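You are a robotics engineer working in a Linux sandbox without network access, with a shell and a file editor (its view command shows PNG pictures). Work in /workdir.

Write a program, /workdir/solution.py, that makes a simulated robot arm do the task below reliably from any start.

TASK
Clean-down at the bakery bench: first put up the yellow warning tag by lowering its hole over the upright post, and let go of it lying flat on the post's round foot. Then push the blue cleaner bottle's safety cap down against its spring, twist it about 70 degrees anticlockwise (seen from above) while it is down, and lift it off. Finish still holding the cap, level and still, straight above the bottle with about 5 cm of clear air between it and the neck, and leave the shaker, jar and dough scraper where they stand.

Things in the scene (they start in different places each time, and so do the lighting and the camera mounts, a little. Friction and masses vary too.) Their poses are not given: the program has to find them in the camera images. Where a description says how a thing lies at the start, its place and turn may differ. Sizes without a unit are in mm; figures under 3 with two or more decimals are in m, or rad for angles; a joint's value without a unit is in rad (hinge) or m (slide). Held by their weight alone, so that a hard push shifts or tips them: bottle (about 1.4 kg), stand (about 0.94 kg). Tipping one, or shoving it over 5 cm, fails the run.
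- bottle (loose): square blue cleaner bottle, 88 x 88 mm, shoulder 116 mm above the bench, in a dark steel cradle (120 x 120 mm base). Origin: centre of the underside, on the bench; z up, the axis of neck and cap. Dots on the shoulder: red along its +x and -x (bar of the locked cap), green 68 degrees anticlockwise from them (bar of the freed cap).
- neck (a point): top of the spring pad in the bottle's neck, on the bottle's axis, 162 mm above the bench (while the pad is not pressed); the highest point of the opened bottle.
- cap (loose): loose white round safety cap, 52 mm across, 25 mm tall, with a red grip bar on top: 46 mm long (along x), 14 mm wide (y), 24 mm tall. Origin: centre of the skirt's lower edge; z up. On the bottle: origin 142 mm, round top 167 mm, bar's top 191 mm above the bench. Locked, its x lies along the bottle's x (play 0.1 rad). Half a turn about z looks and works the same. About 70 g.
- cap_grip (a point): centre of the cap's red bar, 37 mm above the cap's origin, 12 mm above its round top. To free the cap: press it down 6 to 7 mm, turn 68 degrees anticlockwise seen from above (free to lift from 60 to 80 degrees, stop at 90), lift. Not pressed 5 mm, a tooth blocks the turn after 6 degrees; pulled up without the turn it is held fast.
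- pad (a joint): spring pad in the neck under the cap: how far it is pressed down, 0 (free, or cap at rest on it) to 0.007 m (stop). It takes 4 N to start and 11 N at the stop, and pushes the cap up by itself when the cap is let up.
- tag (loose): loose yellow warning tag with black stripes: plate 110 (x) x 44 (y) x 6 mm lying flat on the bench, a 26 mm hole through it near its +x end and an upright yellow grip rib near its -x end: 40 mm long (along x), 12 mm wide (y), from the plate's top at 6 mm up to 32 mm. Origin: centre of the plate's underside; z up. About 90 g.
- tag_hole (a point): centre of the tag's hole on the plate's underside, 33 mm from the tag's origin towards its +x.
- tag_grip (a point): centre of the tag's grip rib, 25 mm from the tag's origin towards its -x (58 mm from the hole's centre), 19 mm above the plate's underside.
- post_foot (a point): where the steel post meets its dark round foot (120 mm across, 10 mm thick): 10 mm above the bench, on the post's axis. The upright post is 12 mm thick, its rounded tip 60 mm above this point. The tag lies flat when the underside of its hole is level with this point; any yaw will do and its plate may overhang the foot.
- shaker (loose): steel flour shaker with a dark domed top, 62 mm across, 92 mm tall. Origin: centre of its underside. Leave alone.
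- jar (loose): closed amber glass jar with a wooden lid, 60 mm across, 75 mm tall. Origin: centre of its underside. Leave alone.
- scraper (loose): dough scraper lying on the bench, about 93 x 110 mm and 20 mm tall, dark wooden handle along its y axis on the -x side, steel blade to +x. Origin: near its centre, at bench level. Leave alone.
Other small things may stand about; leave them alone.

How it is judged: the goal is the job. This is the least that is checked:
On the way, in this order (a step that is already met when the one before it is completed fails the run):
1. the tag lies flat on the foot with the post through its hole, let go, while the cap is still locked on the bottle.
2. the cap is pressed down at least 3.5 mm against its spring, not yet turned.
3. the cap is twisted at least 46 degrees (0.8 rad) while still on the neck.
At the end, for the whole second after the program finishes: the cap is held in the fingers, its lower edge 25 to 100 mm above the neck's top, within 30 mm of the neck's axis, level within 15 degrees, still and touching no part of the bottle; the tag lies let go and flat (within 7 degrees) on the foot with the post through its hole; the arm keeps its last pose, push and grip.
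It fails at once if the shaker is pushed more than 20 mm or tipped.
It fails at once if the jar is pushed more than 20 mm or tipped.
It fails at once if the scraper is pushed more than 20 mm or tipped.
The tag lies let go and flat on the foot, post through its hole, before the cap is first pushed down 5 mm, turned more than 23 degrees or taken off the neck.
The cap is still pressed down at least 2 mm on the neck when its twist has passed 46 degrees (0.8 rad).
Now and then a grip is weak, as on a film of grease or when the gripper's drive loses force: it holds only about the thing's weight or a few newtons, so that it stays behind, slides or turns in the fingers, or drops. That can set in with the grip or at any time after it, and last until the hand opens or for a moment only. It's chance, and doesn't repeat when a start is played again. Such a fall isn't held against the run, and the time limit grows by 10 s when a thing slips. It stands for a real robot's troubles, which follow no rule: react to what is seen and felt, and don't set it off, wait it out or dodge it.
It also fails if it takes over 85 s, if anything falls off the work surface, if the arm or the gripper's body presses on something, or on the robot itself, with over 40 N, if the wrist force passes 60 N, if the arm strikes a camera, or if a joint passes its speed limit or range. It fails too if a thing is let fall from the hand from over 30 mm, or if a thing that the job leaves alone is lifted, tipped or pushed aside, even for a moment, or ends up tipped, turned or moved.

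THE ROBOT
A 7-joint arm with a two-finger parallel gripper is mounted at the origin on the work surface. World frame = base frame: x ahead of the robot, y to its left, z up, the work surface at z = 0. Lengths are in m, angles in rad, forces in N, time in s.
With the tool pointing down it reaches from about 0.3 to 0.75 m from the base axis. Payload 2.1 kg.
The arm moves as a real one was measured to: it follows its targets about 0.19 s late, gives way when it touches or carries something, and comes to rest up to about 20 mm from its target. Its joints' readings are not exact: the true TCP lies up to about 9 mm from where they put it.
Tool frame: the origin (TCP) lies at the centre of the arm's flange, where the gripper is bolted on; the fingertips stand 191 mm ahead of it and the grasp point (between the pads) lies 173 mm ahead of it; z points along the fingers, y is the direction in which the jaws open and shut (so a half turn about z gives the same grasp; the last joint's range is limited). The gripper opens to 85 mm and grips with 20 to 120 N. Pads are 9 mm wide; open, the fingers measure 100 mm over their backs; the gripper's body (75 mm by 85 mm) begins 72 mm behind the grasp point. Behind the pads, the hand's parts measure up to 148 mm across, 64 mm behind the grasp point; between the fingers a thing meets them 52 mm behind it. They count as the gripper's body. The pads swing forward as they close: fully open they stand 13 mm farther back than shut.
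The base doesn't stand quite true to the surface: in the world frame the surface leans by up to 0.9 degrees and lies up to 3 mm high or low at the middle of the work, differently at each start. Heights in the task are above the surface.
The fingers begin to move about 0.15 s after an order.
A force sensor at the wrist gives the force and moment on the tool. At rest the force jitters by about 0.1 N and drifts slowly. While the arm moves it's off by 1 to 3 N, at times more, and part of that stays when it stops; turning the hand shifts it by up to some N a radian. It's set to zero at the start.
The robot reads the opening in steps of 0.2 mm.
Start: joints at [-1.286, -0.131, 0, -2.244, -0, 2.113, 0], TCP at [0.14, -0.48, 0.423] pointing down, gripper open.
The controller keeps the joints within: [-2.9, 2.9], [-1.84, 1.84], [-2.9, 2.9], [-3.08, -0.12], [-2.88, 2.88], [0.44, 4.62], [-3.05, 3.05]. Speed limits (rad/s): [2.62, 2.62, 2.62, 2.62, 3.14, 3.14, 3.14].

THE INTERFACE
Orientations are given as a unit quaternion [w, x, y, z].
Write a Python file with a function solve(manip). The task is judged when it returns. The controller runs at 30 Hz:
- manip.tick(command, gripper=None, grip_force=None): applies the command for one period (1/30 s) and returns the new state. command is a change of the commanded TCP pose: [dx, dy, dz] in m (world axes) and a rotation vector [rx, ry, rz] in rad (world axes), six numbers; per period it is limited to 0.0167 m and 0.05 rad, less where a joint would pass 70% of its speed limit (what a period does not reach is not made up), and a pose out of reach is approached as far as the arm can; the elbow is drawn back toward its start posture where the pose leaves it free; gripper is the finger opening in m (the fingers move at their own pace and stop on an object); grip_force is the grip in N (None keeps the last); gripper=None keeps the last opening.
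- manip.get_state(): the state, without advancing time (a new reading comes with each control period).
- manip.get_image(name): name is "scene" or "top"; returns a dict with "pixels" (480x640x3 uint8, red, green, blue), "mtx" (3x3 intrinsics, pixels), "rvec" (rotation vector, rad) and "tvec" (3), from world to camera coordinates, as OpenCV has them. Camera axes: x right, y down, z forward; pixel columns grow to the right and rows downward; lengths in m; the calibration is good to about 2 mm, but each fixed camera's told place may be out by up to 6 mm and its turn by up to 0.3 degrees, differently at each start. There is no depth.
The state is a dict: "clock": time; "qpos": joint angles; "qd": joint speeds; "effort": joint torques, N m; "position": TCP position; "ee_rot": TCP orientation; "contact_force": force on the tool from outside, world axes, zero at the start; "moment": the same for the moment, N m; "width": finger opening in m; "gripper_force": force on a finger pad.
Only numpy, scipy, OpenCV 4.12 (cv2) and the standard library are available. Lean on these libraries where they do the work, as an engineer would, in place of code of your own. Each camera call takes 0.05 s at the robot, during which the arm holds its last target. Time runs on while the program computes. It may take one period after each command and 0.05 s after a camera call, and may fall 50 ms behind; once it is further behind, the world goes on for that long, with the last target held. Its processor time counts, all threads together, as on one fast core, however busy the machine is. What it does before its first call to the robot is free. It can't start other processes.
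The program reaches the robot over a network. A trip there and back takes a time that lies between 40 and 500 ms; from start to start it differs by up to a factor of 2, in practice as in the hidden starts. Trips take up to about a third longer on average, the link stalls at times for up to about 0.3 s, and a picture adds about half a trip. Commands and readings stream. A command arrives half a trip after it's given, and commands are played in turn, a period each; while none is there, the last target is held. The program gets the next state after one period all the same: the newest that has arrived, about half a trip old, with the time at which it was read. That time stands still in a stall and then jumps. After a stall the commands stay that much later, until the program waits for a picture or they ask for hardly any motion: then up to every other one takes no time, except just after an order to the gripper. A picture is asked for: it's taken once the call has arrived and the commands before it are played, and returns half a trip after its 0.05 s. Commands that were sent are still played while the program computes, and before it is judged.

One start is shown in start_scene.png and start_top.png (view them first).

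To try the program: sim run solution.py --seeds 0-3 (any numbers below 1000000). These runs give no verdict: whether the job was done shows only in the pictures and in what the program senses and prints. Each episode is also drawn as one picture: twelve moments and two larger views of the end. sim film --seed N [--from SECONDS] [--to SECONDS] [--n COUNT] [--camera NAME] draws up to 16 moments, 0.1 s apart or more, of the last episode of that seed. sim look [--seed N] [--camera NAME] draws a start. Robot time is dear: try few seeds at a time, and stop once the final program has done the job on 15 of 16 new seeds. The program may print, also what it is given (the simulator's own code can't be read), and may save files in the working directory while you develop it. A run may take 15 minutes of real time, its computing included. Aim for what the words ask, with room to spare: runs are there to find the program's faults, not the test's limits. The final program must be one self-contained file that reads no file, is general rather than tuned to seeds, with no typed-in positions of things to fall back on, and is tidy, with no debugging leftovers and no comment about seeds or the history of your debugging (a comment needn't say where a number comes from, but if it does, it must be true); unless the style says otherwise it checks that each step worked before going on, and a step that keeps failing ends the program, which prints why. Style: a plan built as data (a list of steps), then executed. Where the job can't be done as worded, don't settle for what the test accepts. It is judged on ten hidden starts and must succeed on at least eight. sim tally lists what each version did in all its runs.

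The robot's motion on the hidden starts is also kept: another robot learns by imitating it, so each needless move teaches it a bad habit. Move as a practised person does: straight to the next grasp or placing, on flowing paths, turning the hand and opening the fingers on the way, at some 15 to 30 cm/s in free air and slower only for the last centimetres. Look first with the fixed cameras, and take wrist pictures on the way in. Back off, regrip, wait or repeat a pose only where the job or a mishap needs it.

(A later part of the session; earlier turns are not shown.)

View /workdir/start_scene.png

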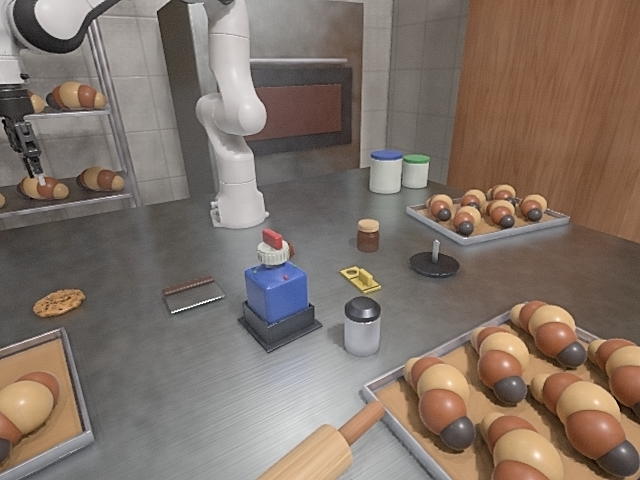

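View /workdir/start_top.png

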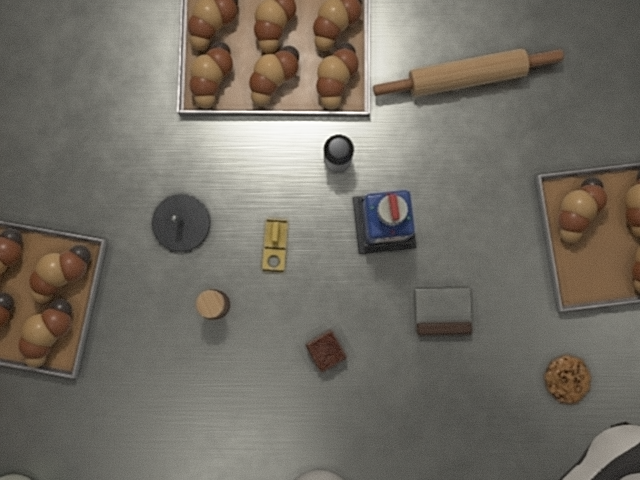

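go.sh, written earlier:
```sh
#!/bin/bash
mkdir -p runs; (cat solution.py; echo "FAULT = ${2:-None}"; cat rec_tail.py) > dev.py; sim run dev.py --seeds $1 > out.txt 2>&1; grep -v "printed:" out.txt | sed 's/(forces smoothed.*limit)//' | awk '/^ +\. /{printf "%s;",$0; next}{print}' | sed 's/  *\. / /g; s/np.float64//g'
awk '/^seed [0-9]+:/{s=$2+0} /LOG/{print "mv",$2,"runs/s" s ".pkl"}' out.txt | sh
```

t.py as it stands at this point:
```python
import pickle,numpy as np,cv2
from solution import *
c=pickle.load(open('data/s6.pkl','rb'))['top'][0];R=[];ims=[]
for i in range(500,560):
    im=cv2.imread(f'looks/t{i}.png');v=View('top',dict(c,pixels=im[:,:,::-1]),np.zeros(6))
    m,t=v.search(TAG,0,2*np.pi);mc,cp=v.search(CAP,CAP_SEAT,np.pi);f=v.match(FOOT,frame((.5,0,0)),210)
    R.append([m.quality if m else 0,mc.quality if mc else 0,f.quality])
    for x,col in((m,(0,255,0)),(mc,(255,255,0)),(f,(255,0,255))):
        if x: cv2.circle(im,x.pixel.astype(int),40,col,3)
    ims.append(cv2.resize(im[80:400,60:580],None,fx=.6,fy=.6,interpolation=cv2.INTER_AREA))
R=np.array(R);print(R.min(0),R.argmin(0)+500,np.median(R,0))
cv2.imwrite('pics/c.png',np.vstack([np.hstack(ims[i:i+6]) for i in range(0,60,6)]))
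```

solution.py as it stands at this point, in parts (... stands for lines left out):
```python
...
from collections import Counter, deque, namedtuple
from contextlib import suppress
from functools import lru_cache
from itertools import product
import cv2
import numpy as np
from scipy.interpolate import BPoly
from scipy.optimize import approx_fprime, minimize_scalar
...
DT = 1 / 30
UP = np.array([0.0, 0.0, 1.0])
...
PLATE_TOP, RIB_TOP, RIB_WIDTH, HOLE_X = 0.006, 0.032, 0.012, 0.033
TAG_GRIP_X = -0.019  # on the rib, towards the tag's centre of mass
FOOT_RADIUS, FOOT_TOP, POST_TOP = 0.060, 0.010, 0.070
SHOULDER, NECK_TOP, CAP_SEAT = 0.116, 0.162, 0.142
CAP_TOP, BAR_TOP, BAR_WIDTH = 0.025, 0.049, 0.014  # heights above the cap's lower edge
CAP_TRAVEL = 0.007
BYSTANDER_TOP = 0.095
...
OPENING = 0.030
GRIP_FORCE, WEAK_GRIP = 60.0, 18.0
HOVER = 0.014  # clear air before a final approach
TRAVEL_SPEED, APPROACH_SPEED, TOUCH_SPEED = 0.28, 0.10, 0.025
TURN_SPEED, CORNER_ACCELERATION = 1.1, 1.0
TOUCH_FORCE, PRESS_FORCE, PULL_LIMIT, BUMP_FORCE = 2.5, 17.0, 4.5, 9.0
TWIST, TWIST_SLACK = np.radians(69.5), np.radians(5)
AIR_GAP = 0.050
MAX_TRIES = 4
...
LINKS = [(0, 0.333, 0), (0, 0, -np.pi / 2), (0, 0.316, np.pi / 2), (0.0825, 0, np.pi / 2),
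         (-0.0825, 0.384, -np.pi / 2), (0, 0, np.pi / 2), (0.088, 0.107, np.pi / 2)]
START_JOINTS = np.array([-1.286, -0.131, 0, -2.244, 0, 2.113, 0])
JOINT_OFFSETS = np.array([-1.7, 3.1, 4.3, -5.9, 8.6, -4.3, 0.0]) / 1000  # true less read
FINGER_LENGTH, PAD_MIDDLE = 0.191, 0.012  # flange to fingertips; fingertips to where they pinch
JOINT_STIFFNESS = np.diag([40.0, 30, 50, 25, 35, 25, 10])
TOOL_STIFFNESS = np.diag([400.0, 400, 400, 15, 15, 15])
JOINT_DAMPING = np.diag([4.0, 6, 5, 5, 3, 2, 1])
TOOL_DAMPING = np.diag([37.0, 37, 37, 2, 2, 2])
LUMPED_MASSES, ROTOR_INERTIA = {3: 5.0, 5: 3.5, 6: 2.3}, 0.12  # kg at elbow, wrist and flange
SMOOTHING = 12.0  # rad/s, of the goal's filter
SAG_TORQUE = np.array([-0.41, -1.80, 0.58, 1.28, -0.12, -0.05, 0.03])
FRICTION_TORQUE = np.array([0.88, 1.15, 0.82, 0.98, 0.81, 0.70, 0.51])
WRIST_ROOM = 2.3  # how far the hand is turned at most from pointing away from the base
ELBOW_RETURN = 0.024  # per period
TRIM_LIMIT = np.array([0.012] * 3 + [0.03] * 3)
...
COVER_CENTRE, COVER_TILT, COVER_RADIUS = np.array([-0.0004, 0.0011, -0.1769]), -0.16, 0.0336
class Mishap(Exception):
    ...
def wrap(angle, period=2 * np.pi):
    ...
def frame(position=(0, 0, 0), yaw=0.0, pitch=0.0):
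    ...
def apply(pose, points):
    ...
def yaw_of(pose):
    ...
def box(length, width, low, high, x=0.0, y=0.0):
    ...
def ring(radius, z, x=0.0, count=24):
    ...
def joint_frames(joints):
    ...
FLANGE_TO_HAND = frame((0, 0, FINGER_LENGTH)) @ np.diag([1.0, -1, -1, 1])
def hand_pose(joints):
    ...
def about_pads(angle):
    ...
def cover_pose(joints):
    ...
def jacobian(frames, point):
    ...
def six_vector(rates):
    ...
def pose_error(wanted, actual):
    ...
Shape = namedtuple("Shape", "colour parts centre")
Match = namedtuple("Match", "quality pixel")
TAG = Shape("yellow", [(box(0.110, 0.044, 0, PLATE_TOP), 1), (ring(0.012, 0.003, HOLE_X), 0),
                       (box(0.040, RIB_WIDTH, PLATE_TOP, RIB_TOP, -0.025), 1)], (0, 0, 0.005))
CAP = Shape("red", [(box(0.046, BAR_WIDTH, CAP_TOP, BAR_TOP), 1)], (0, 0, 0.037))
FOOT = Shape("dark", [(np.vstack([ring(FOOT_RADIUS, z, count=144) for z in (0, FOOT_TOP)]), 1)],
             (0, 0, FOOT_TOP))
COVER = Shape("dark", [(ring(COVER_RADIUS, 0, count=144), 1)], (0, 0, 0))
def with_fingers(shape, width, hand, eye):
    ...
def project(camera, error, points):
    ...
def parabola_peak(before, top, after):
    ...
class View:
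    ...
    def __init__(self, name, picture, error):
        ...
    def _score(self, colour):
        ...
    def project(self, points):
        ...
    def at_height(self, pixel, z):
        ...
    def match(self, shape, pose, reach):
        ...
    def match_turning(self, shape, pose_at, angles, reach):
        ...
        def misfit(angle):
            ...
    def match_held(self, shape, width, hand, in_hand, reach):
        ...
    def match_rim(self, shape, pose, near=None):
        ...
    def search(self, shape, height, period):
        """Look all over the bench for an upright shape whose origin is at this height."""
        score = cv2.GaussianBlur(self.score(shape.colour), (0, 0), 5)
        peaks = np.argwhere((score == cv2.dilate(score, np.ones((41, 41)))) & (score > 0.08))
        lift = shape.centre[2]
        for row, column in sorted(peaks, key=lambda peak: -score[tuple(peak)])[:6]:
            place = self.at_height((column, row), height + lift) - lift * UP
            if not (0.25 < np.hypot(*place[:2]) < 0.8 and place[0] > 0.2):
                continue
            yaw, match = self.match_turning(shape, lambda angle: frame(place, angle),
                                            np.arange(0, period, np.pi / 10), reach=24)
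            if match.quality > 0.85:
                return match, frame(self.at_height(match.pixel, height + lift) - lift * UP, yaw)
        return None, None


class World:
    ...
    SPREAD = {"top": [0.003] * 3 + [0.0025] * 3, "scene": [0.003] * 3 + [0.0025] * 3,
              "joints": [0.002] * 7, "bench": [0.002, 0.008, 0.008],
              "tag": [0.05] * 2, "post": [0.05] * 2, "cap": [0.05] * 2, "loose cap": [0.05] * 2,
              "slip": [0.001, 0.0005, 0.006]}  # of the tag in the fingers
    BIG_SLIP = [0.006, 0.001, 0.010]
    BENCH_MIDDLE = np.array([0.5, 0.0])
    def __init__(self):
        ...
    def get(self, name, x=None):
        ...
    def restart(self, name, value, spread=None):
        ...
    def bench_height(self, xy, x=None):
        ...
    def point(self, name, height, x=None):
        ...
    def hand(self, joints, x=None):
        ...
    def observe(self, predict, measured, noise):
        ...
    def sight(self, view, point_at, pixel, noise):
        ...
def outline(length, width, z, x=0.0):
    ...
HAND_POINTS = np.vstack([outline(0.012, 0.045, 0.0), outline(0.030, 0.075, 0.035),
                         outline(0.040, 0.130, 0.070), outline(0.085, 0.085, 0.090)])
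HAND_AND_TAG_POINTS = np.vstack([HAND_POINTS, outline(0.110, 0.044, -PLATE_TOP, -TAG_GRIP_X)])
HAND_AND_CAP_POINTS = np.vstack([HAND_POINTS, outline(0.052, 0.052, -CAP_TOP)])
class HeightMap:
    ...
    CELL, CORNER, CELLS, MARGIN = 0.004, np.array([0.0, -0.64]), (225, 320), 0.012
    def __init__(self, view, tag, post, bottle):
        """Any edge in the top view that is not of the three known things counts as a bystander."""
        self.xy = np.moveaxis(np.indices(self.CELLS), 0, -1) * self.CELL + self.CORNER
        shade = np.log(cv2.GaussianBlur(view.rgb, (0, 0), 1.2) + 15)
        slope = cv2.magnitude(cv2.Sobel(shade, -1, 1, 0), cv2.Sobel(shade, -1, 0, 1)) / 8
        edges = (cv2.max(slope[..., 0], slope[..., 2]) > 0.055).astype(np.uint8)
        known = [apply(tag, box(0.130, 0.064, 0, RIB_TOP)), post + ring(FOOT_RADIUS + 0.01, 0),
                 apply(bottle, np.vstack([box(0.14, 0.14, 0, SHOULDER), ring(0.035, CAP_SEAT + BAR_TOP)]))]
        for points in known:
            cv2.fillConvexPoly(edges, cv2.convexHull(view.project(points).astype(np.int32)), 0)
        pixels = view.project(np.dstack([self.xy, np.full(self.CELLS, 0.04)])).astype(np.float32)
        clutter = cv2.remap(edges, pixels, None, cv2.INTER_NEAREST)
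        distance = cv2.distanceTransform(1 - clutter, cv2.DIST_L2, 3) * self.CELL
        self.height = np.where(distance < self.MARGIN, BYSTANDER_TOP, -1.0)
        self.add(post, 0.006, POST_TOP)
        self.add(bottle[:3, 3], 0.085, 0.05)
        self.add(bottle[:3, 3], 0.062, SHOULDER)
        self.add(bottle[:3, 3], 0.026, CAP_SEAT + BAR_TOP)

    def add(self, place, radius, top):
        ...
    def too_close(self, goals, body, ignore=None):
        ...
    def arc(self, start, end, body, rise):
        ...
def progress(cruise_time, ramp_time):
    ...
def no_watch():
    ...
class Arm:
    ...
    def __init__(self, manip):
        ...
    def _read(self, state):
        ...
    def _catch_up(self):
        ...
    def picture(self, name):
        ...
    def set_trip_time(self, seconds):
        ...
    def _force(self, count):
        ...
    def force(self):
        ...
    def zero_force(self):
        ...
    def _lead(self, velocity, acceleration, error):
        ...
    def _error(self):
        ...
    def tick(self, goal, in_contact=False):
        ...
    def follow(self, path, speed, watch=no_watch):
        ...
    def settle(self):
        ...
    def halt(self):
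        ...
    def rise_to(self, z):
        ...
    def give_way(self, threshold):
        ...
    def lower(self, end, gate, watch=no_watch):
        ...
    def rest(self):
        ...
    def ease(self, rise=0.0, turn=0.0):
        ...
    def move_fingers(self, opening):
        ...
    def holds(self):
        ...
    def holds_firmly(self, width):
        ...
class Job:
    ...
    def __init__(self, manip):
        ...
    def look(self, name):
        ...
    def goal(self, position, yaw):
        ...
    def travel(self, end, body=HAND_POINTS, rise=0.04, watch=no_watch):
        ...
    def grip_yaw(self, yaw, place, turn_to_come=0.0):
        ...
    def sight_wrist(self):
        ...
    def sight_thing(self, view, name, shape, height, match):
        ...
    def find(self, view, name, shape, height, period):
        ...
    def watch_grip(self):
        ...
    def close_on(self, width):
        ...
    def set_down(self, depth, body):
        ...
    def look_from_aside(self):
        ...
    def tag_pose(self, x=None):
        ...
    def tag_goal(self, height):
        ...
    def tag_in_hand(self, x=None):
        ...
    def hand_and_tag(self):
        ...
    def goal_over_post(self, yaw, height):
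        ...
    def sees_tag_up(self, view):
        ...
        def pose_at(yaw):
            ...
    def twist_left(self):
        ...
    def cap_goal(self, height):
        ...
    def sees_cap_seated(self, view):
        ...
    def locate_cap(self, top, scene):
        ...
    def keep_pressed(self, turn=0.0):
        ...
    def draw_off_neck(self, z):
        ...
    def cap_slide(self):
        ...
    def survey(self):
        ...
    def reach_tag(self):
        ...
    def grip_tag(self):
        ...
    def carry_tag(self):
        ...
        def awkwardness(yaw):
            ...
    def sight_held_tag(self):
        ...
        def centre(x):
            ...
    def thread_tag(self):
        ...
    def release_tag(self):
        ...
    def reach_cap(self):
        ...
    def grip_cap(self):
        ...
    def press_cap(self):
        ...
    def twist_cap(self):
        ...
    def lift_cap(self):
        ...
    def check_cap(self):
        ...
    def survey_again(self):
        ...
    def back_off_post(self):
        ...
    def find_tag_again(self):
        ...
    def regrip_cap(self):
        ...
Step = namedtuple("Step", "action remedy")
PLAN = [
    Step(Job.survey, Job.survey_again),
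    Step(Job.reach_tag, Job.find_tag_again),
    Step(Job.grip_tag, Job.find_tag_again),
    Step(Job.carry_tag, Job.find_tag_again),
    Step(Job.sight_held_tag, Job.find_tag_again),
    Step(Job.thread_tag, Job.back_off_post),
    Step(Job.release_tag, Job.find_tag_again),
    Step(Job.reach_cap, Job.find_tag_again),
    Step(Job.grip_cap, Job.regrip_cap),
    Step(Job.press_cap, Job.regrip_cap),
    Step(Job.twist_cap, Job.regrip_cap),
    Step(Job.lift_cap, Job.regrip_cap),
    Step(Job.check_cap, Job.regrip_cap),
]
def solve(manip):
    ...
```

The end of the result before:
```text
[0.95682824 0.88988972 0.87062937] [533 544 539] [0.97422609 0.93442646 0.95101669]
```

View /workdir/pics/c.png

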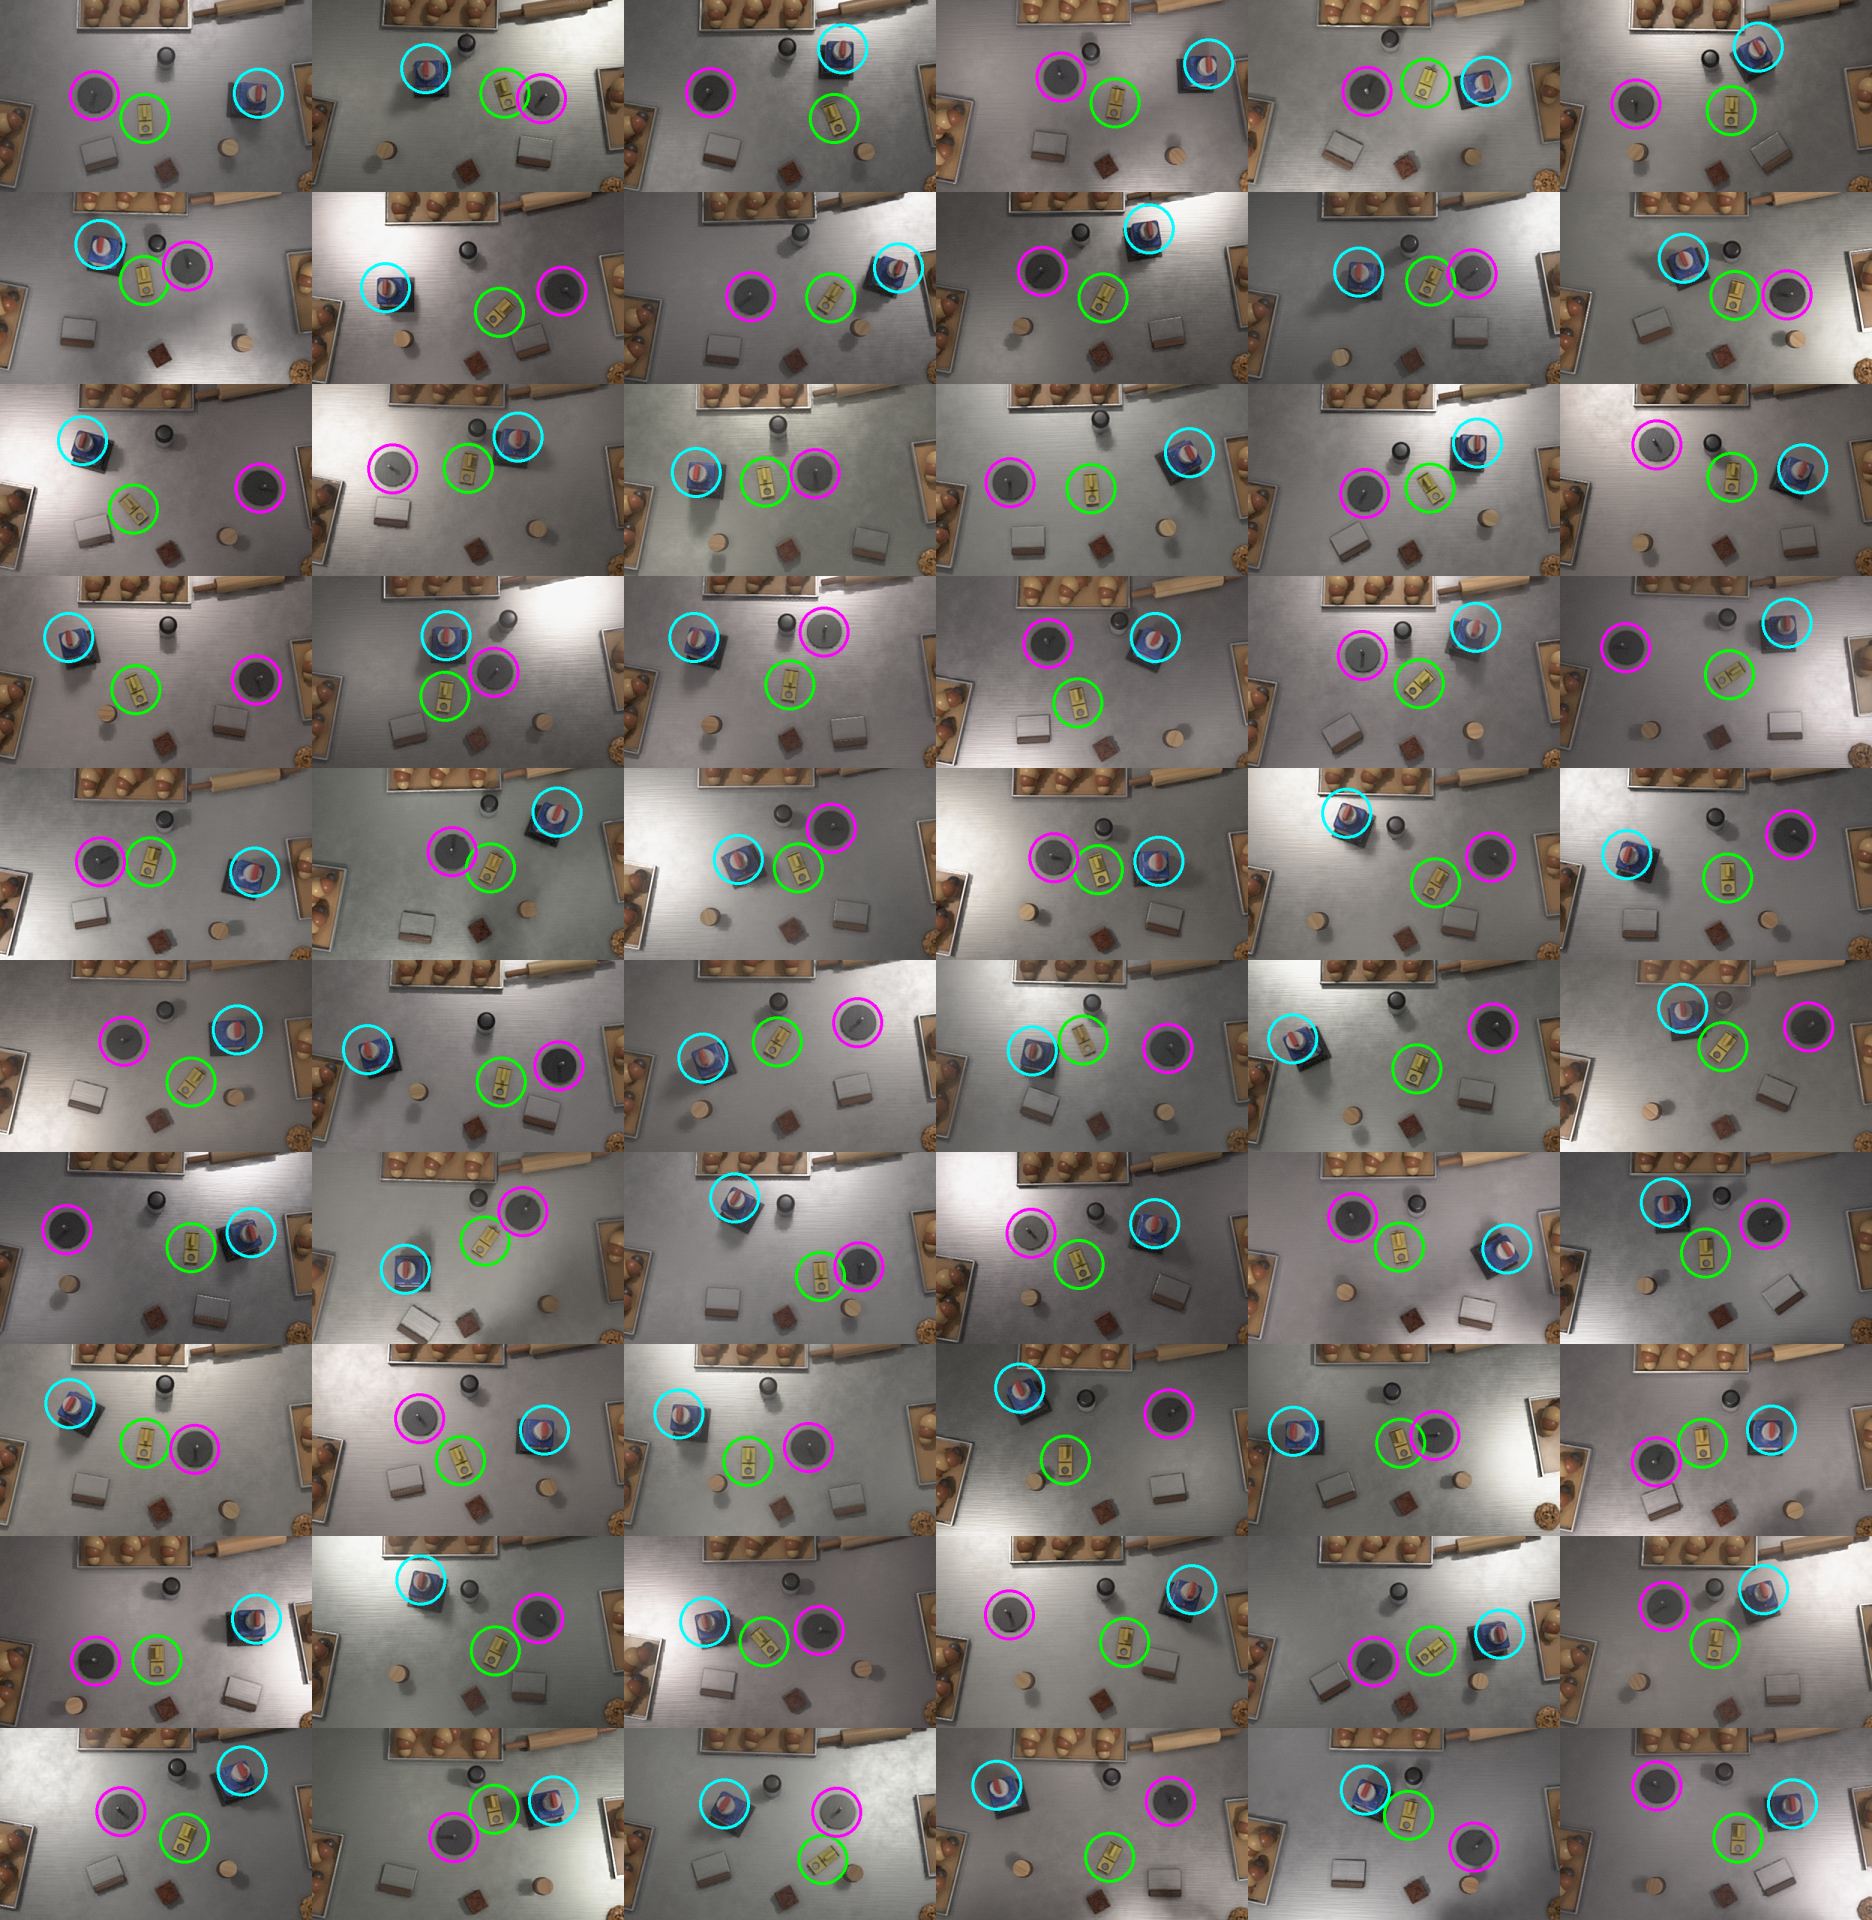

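```bash
cd /workdir; sed -i 's/            if match.quality > 0.85:\n                return match/X/' solution.py; python3 - <<'E'
s=open('solution.py').read()
a='''            if match.quality > 0.85:
                return match, frame'''
assert a in s
open('solution.py','w').write(s.replace(a,a.replace('0.85','0.8')))
E
cat > t.py <<'E'
import pickle,numpy as np,cv2
from solution import *
c=pickle.load(open('data/s6.pkl','rb'))['top'][0];ims=[]
for i in (506,519,521,535,556,558,533,537,525,503,510,530):
    im=cv2.imread(f'looks/t{i}.png');v=View('top',dict(c,pixels=im[:,:,::-1]),np.zeros(6))
    m,t=v.search(TAG,0,2*np.pi);mc,cp=v.search(CAP,CAP_SEAT,np.pi);f=v.match(FOOT,frame((.5,0,0)),210)
    H=HeightMap(v,t,v.at_height(f.pixel,.01)*[1,1,0],frame(cp[:3,3]*[1,1,0],yaw_of(cp)))
    for cn in cv2.findContours((H.height>.06).astype(np.uint8),0,1)[0]:
        P=H.xy[cn[:,0,1],cn[:,0,0]];cv2.polylines(im,[v.project(np.c_[P,np.full(len(P),.04)]).astype(np.int32)],True,(0,255,0))
    ims.append(im[90:400,80:560])
cv2.imwrite('pics/c.png',np.vstack([np.hstack(ims[i:i+4]) for i in range(0,12,4)]))
E
python3 t.py; for s in 506 519 556 558; do ./go.sh $s & wait; done
```

View /workdir/pics/c.png

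```text
seed 506: ran (20.67 s, 0.05 s of it while the program computed)
  peaks : {'wrist_N': 19.7, 'joint_speed': 0.34}
 lower 0.5; match_held ((0.0), 0.91); lower 2.8; lower -2.2; match_held ((0.0), 0.92); cap_slide 0.5;    Done: the tag is up and the cap is held above the bottle.
    LOG runs/r1799220253_19151.pkl slip [0.1 0.1 0.2] end 19.3
seed 506 drawn, picture: /workdir/pics/film_51_506.png
1 run
seed 519: ran (20.88 s, 0.05 s of it while the program computed)
  peaks : {'wrist_N': 19.65, 'joint_speed': 0.34}
 lower 3.4; match_held ((0.0), 0.94); lower -1.2; lower -1.0; match_held ((0.0), 0.96); cap_slide 2.2;    Done: the tag is up and the cap is held above the bottle.
    LOG runs/r1799220304_20107.pkl slip [ 0.3  0.1 -1.4] end 19.6
seed 519 drawn, picture: /workdir/pics/film_52_519.png
1 run
seed 556: ran (20.76 s, 0.07 s of it while the program computed)
  peaks : {'wrist_N': 18.76, 'joint_speed': 0.39}
 lower 0.5; match_held ((0.0), 0.93); lower 2.7; lower -2.2; match_held ((0.0), 0.96); cap_slide 1.0;    Done: the tag is up and the cap is held above the bottle.
    LOG runs/r1799220353_21063.pkl slip [ 0.2  0.  -0.4] end 19.4
seed 556 drawn, picture: /workdir/pics/film_53_556.png
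1 run
seed 558: ran (20.34 s, 0.07 s of it while the program computed)
  peaks : {'wrist_N': 20.84, 'joint_speed': 0.34}
 lower -1.5; match_held ((0.0), 0.87); lower 0.1; lower -1.8; match_held ((0.0), 0.91); cap_slide 0.1;    Done: the tag is up and the cap is held above the bottle.
    LOG runs/r1799220408_22019.pkl slip [ 0.  -0.  -1.4] end 19.0
seed 558 drawn, picture: /workdir/pics/film_54_558.png
1 run
```

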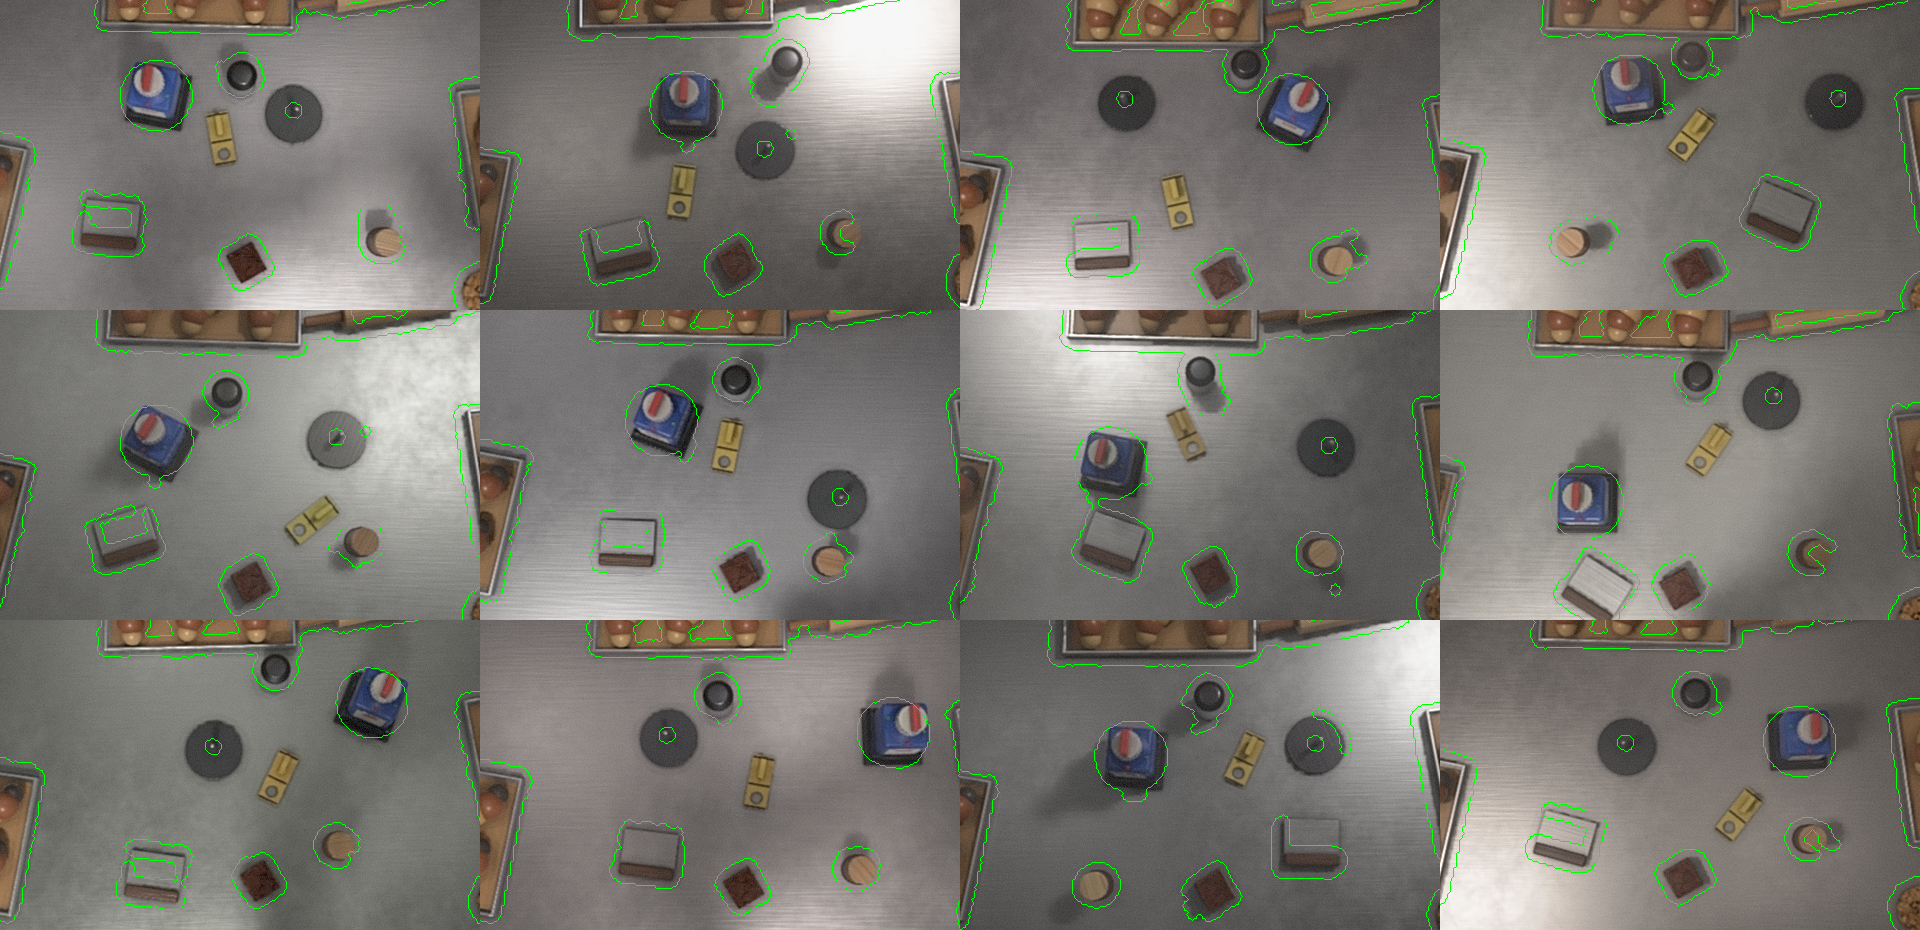

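```bash
cd /workdir; sed -i 's/ring(FOOT_RADIUS + 0.01, 0)/ring(FOOT_RADIUS + 0.018, 0)/' solution.py; md5sum solution.py; sim run solution.py --seeds 1000-1007 | sed 's/(forces smoothed.*limit)//' | grep -v printed; sim tally | tail -3
```

```text
b92d8ed16038ccde88d15acef3c451aa  solution.py
seed 1000: ran (21.57 s, 0.05 s of it while the program computed)
  peaks : {'wrist_N': 20.66, 'joint_speed': 0.37}
    Done: the tag is up and the cap is held above the bottle.
seed 1001: ran (27.45 s, 0.17 s of it while the program computed)
  peaks : {'wrist_N': 19.11, 'joint_speed': 0.35}
    7.1 s, carry_tag: it slipped out of the fingers
    Done: the tag is up and the cap is held above the bottle.
seed 1002: ran (20.91 s, 0.11 s of it while the program computed)
  peaks : {'wrist_N': 19.61, 'joint_speed': 0.34}
    Done: the tag is up and the cap is held above the bottle.
seed 1003: ran (20.27 s, 0.06 s of it while the program computed)
  peaks : {'wrist_N': 19.38, 'joint_speed': 0.35}
    Done: the tag is up and the cap is held above the bottle.
seed 1004: ran (19.86 s, 0.14 s of it while the program computed)
  peaks : {'wrist_N': 19.29, 'joint_speed': 0.4}
    Done: the tag is up and the cap is held above the bottle.
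seed 1005: ran (21.2 s, 0.11 s of it while the program computed)
  peaks : {'wrist_N': 20.91, 'joint_speed': 0.34}
    Done: the tag is up and the cap is held above the bottle.
seed 1006: ran (21.97 s, 0.15 s of it while the program computed)
  peaks : {'wrist_N': 21.24, 'joint_speed': 0.34}
    Done: the tag is up and the cap is held above the bottle.
seed 1007: ran (21.86 s, 0.09 s of it while the program computed)
  peaks : {'wrist_N': 19.8, 'joint_speed': 0.48}
    Done: the tag is up and the cap is held above the bottle.
seed 1000 drawn, picture: /workdir/pics/film_62_1000.png
seed 1001 drawn, picture: /workdir/pics/film_62_1001.png
seed 1002 drawn, picture: /workdir/pics/film_62_1002.png
seed 1003 drawn, picture: /workdir/pics/film_62_1003.png
seed 1004 drawn, picture: /workdir/pics/film_62_1004.png
seed 1005 drawn, picture: /workdir/pics/film_62_1005.png
seed 1006 drawn, picture: /workdir/pics/film_62_1006.png
seed 1007 drawn, picture: /workdir/pics/film_62_1007.png
8 run
version 15, dev.py: 4 runs, on seeds 26-29; peak wrist force 21 N, highest fall 126 mm, largest shift of a thing to be left alone 0 mm
version 16, dev.py: 4 runs, on seeds 506,519,556,558; peak wrist force 21 N, highest fall 0 mm, largest shift of a thing to be left alone 0 mm
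version 17, solution.py as it stands: 8 runs, on seeds 1000-1007; peak wrist force 21 N, highest fall 0 mm, largest shift of a thing to be left alone 0 mm
```

```bash
cd /workdir; md5sum solution.py; sim run solution.py --seeds 1008-1015 | sed 's/(forces smoothed.*limit)//' | grep -v printed; sim tally
python3 - <<'E'
import cv2,glob,numpy as np,os
for k,r in enumerate((range(1000,1008),range(1008,1016))):
    ims=[]
    for s in r:
        im=cv2.imread(max(glob.glob(f'pics/film_*_{s}.png'),key=os.path.getmtime))[675:]
        im=np.hstack([im[60:400,110:520],im[60:400,660:1180]]).copy();cv2.putText(im,str(s),(5,25),0,.9,(0,255,255),2);ims.append(im)
    cv2.imwrite(f'pics/end{k}.png',np.vstack([np.hstack(ims[i:i+2]) for i in range(0,8,2)]))
E
```

View /workdir/pics/end0.png

View /workdir/pics/end1.png

```text
b92d8ed16038ccde88d15acef3c451aa  solution.py
seed 1008: ran (20.07 s, 0.1 s of it while the program computed)
  peaks : {'wrist_N': 18.82, 'joint_speed': 0.34}
    Done: the tag is up and the cap is held above the bottle.
seed 1009: ran (21.36 s, 0.1 s of it while the program computed)
  peaks : {'wrist_N': 20.12, 'joint_speed': 0.44}
    Done: the tag is up and the cap is held above the bottle.
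seed 1010: ran (21.57 s, 0.1 s of it while the program computed)
  peaks : {'wrist_N': 19.73, 'joint_speed': 0.5}
    Done: the tag is up and the cap is held above the bottle.
seed 1011: ran (20.87 s, 0.1 s of it while the program computed)
  peaks : {'wrist_N': 21.13, 'joint_speed': 0.34}
    Done: the tag is up and the cap is held above the bottle.
seed 1012: ran (21.32 s, 0.09 s of it while the program computed)
  peaks : {'wrist_N': 21.1, 'joint_speed': 0.37}
    Done: the tag is up and the cap is held above the bottle.
seed 1013: ran (21.98 s, 0.07 s of it while the program computed)
  peaks : {'wrist_N': 18.95, 'joint_speed': 0.34}
    Done: the tag is up and the cap is held above the bottle.
seed 1014: ran (21.35 s, 0.07 s of it while the program computed)
  peaks : {'wrist_N': 21.27, 'joint_speed': 0.33}
    Done: the tag is up and the cap is held above the bottle.
seed 1015: ran (21.79 s, 0.1 s of it while the program computed)
  peaks : {'wrist_N': 21.57, 'joint_speed': 0.44}
    Done: the tag is up and the cap is held above the bottle.
seed 1008 drawn, picture: /workdir/pics/film_70_1008.png
seed 1009 drawn, picture: /workdir/pics/film_70_1009.png
seed 1010 drawn, picture: /workdir/pics/film_70_1010.png
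seed 1011 drawn, picture: /workdir/pics/film_70_1011.png
seed 1012 drawn, picture: /workdir/pics/film_70_1012.png
seed 1013 drawn, picture: /workdir/pics/film_70_1013.png
seed 1014 drawn, picture: /workdir/pics/film_70_1014.png
seed 1015 drawn, picture: /workdir/pics/film_70_1015.png
8 run
versions 1-5: 28 runs
version 6, dev.py: 1 runs, on seeds 12; peak wrist force 21 N, highest fall 0 mm, largest shift of a thing to be left alone 0 mm
version 7, dev.py: 2 runs, on seeds 13-14; peak wrist force 21 N, highest fall 128 mm, largest shift of a thing to be left alone 0 mm
version 8, dev.py: 1 runs, on seeds 15; peak wrist force 18 N, highest fall 0 mm, largest shift of a thing to be left alone 0 mm
version 9, dev.py: 3 runs, on seeds 16-18; peak wrist force 22 N, highest fall 91 mm, largest shift of a thing to be left alone 0 mm
version 10, dev.py: 4 runs, on seeds 17-20; peak wrist force 22 N, highest fall 28 mm, largest shift of a thing to be left alone 0 mm
version 11, dev.py: 2 runs, on seeds 21-22; peak wrist force 21 N, highest fall 50 mm, largest shift of a thing to be left alone 0 mm
version 12, dev.py: 1 runs, on seeds 23; peak wrist force 19 N, highest fall 22 mm, largest shift of a thing to be left alone 0 mm
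version 13, dev.py: 1 runs, on seeds 24; peak wrist force 21 N, highest fall 1 mm, largest shift of a thing to be left alone 0 mm
version 14, dev.py: 3 runs, on seeds 25-27; peak wrist force 22 N, highest fall 112 mm, largest shift of a thing to be left alone 0 mm
version 15, dev.py: 4 runs, on seeds 26-29; peak wrist force 21 N, highest fall 126 mm, largest shift of a thing to be left alone 0 mm
version 16, dev.py: 4 runs, on seeds 506,519,556,558; peak wrist force 21 N, highest fall 0 mm, largest shift of a thing to be left alone 0 mm
version 17, solution.py as it stands: 16 runs, on seeds 1000-1015; peak wrist force 22 N, highest fall 0 mm, largest shift of a thing to be left alone 0 mm
```

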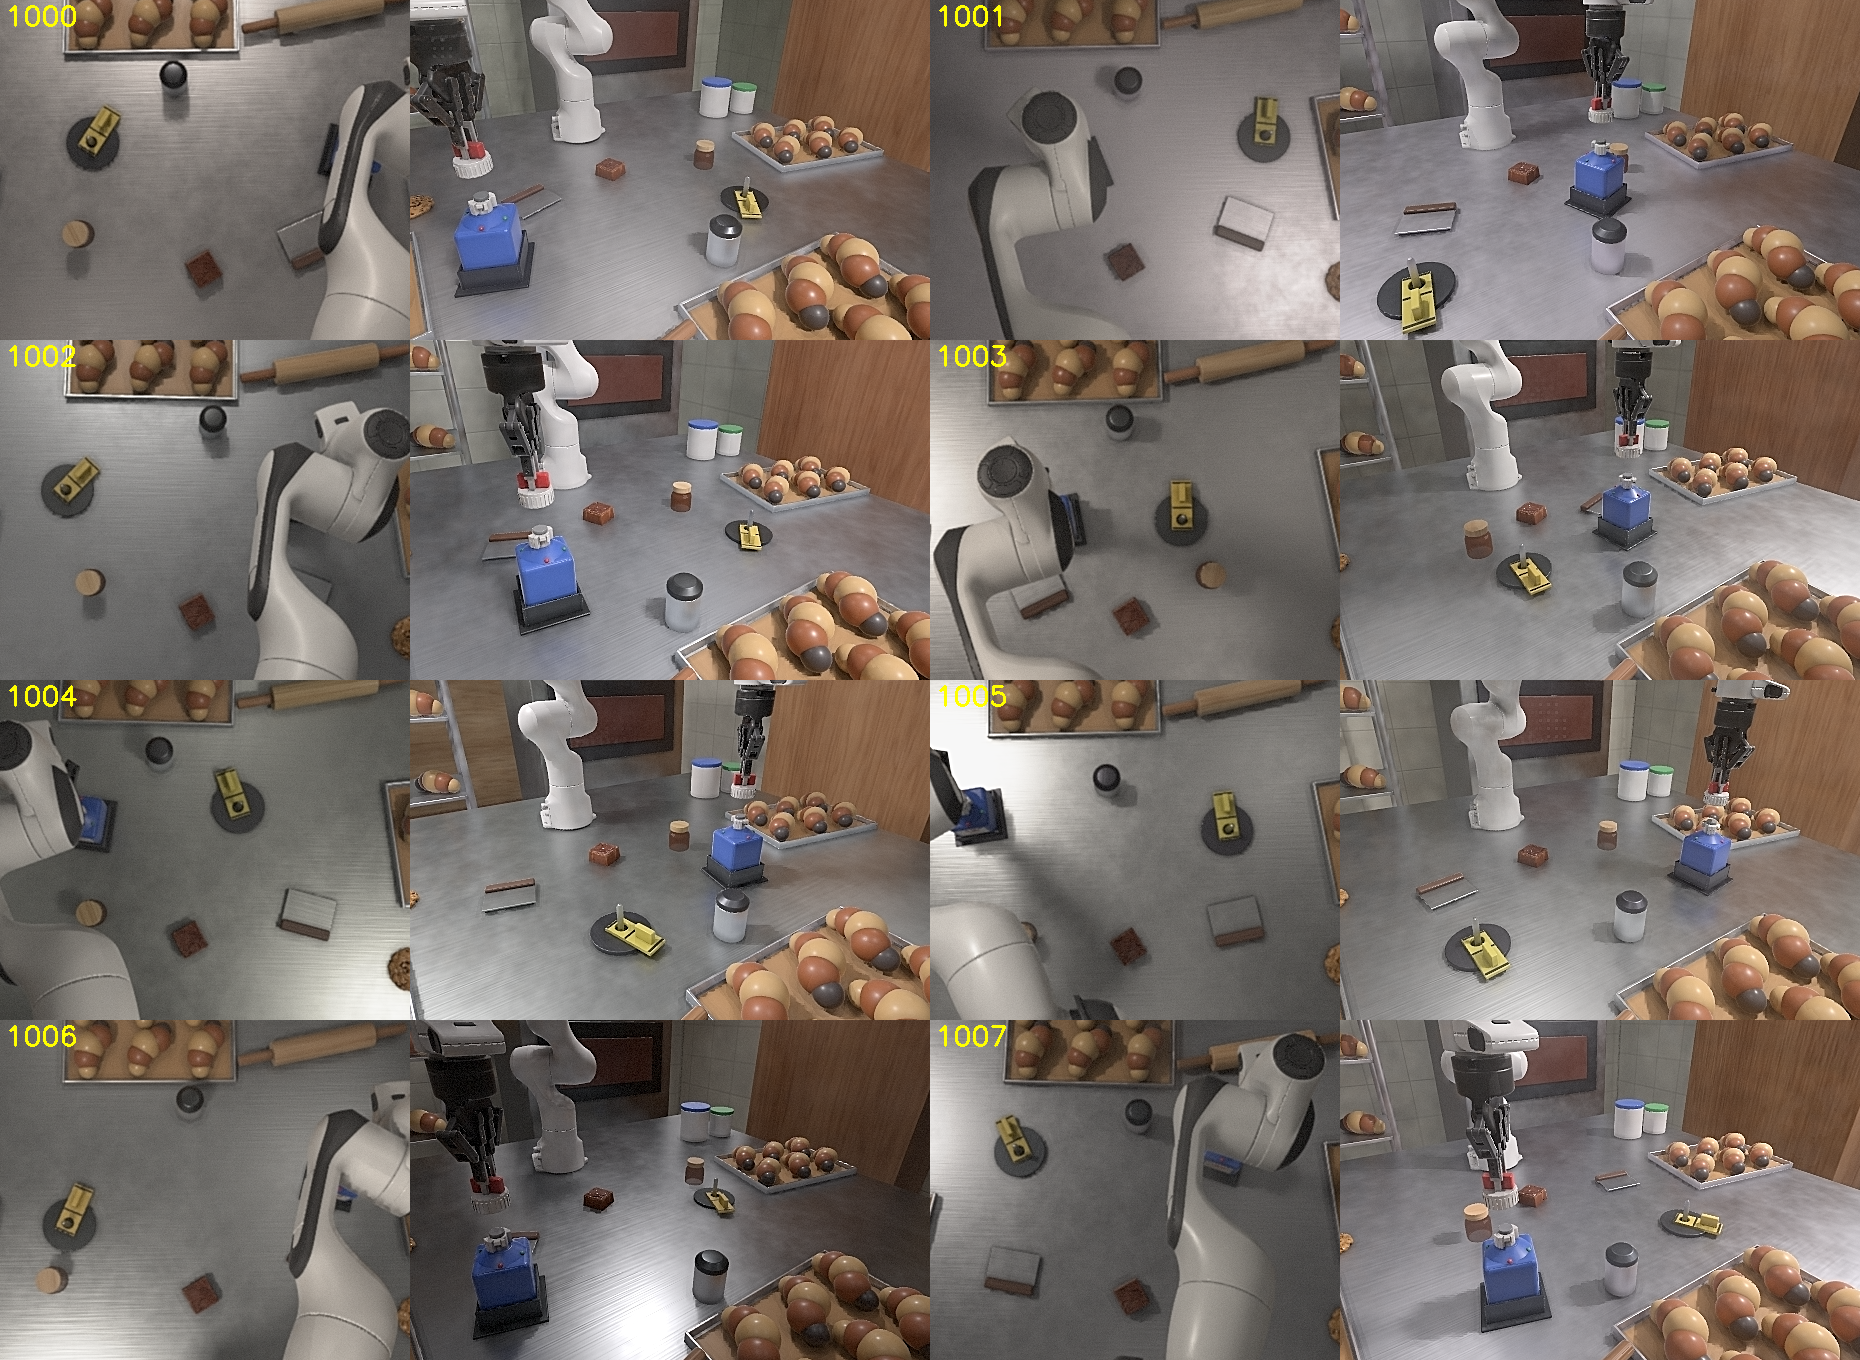

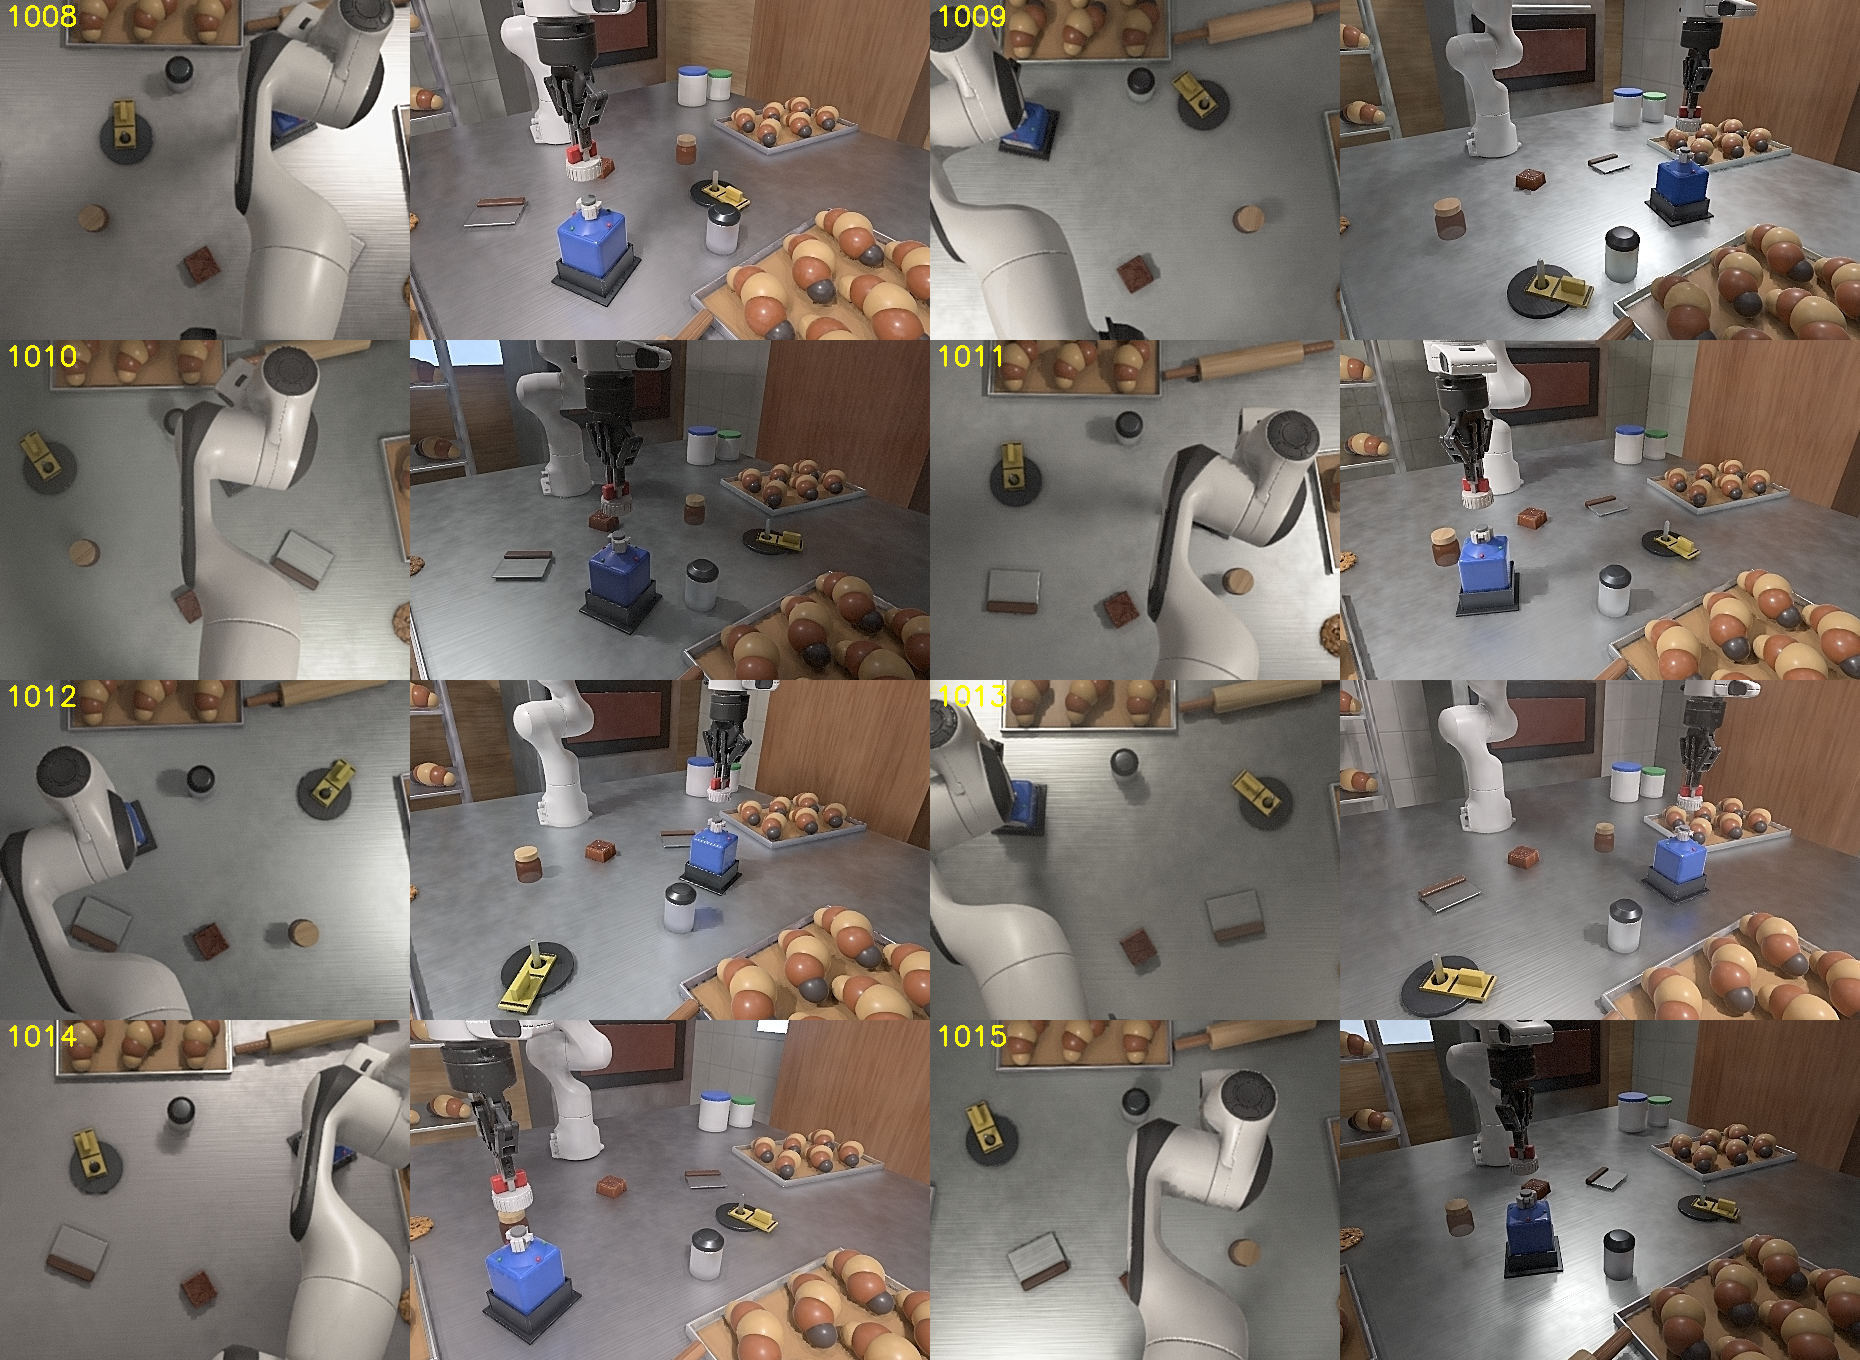

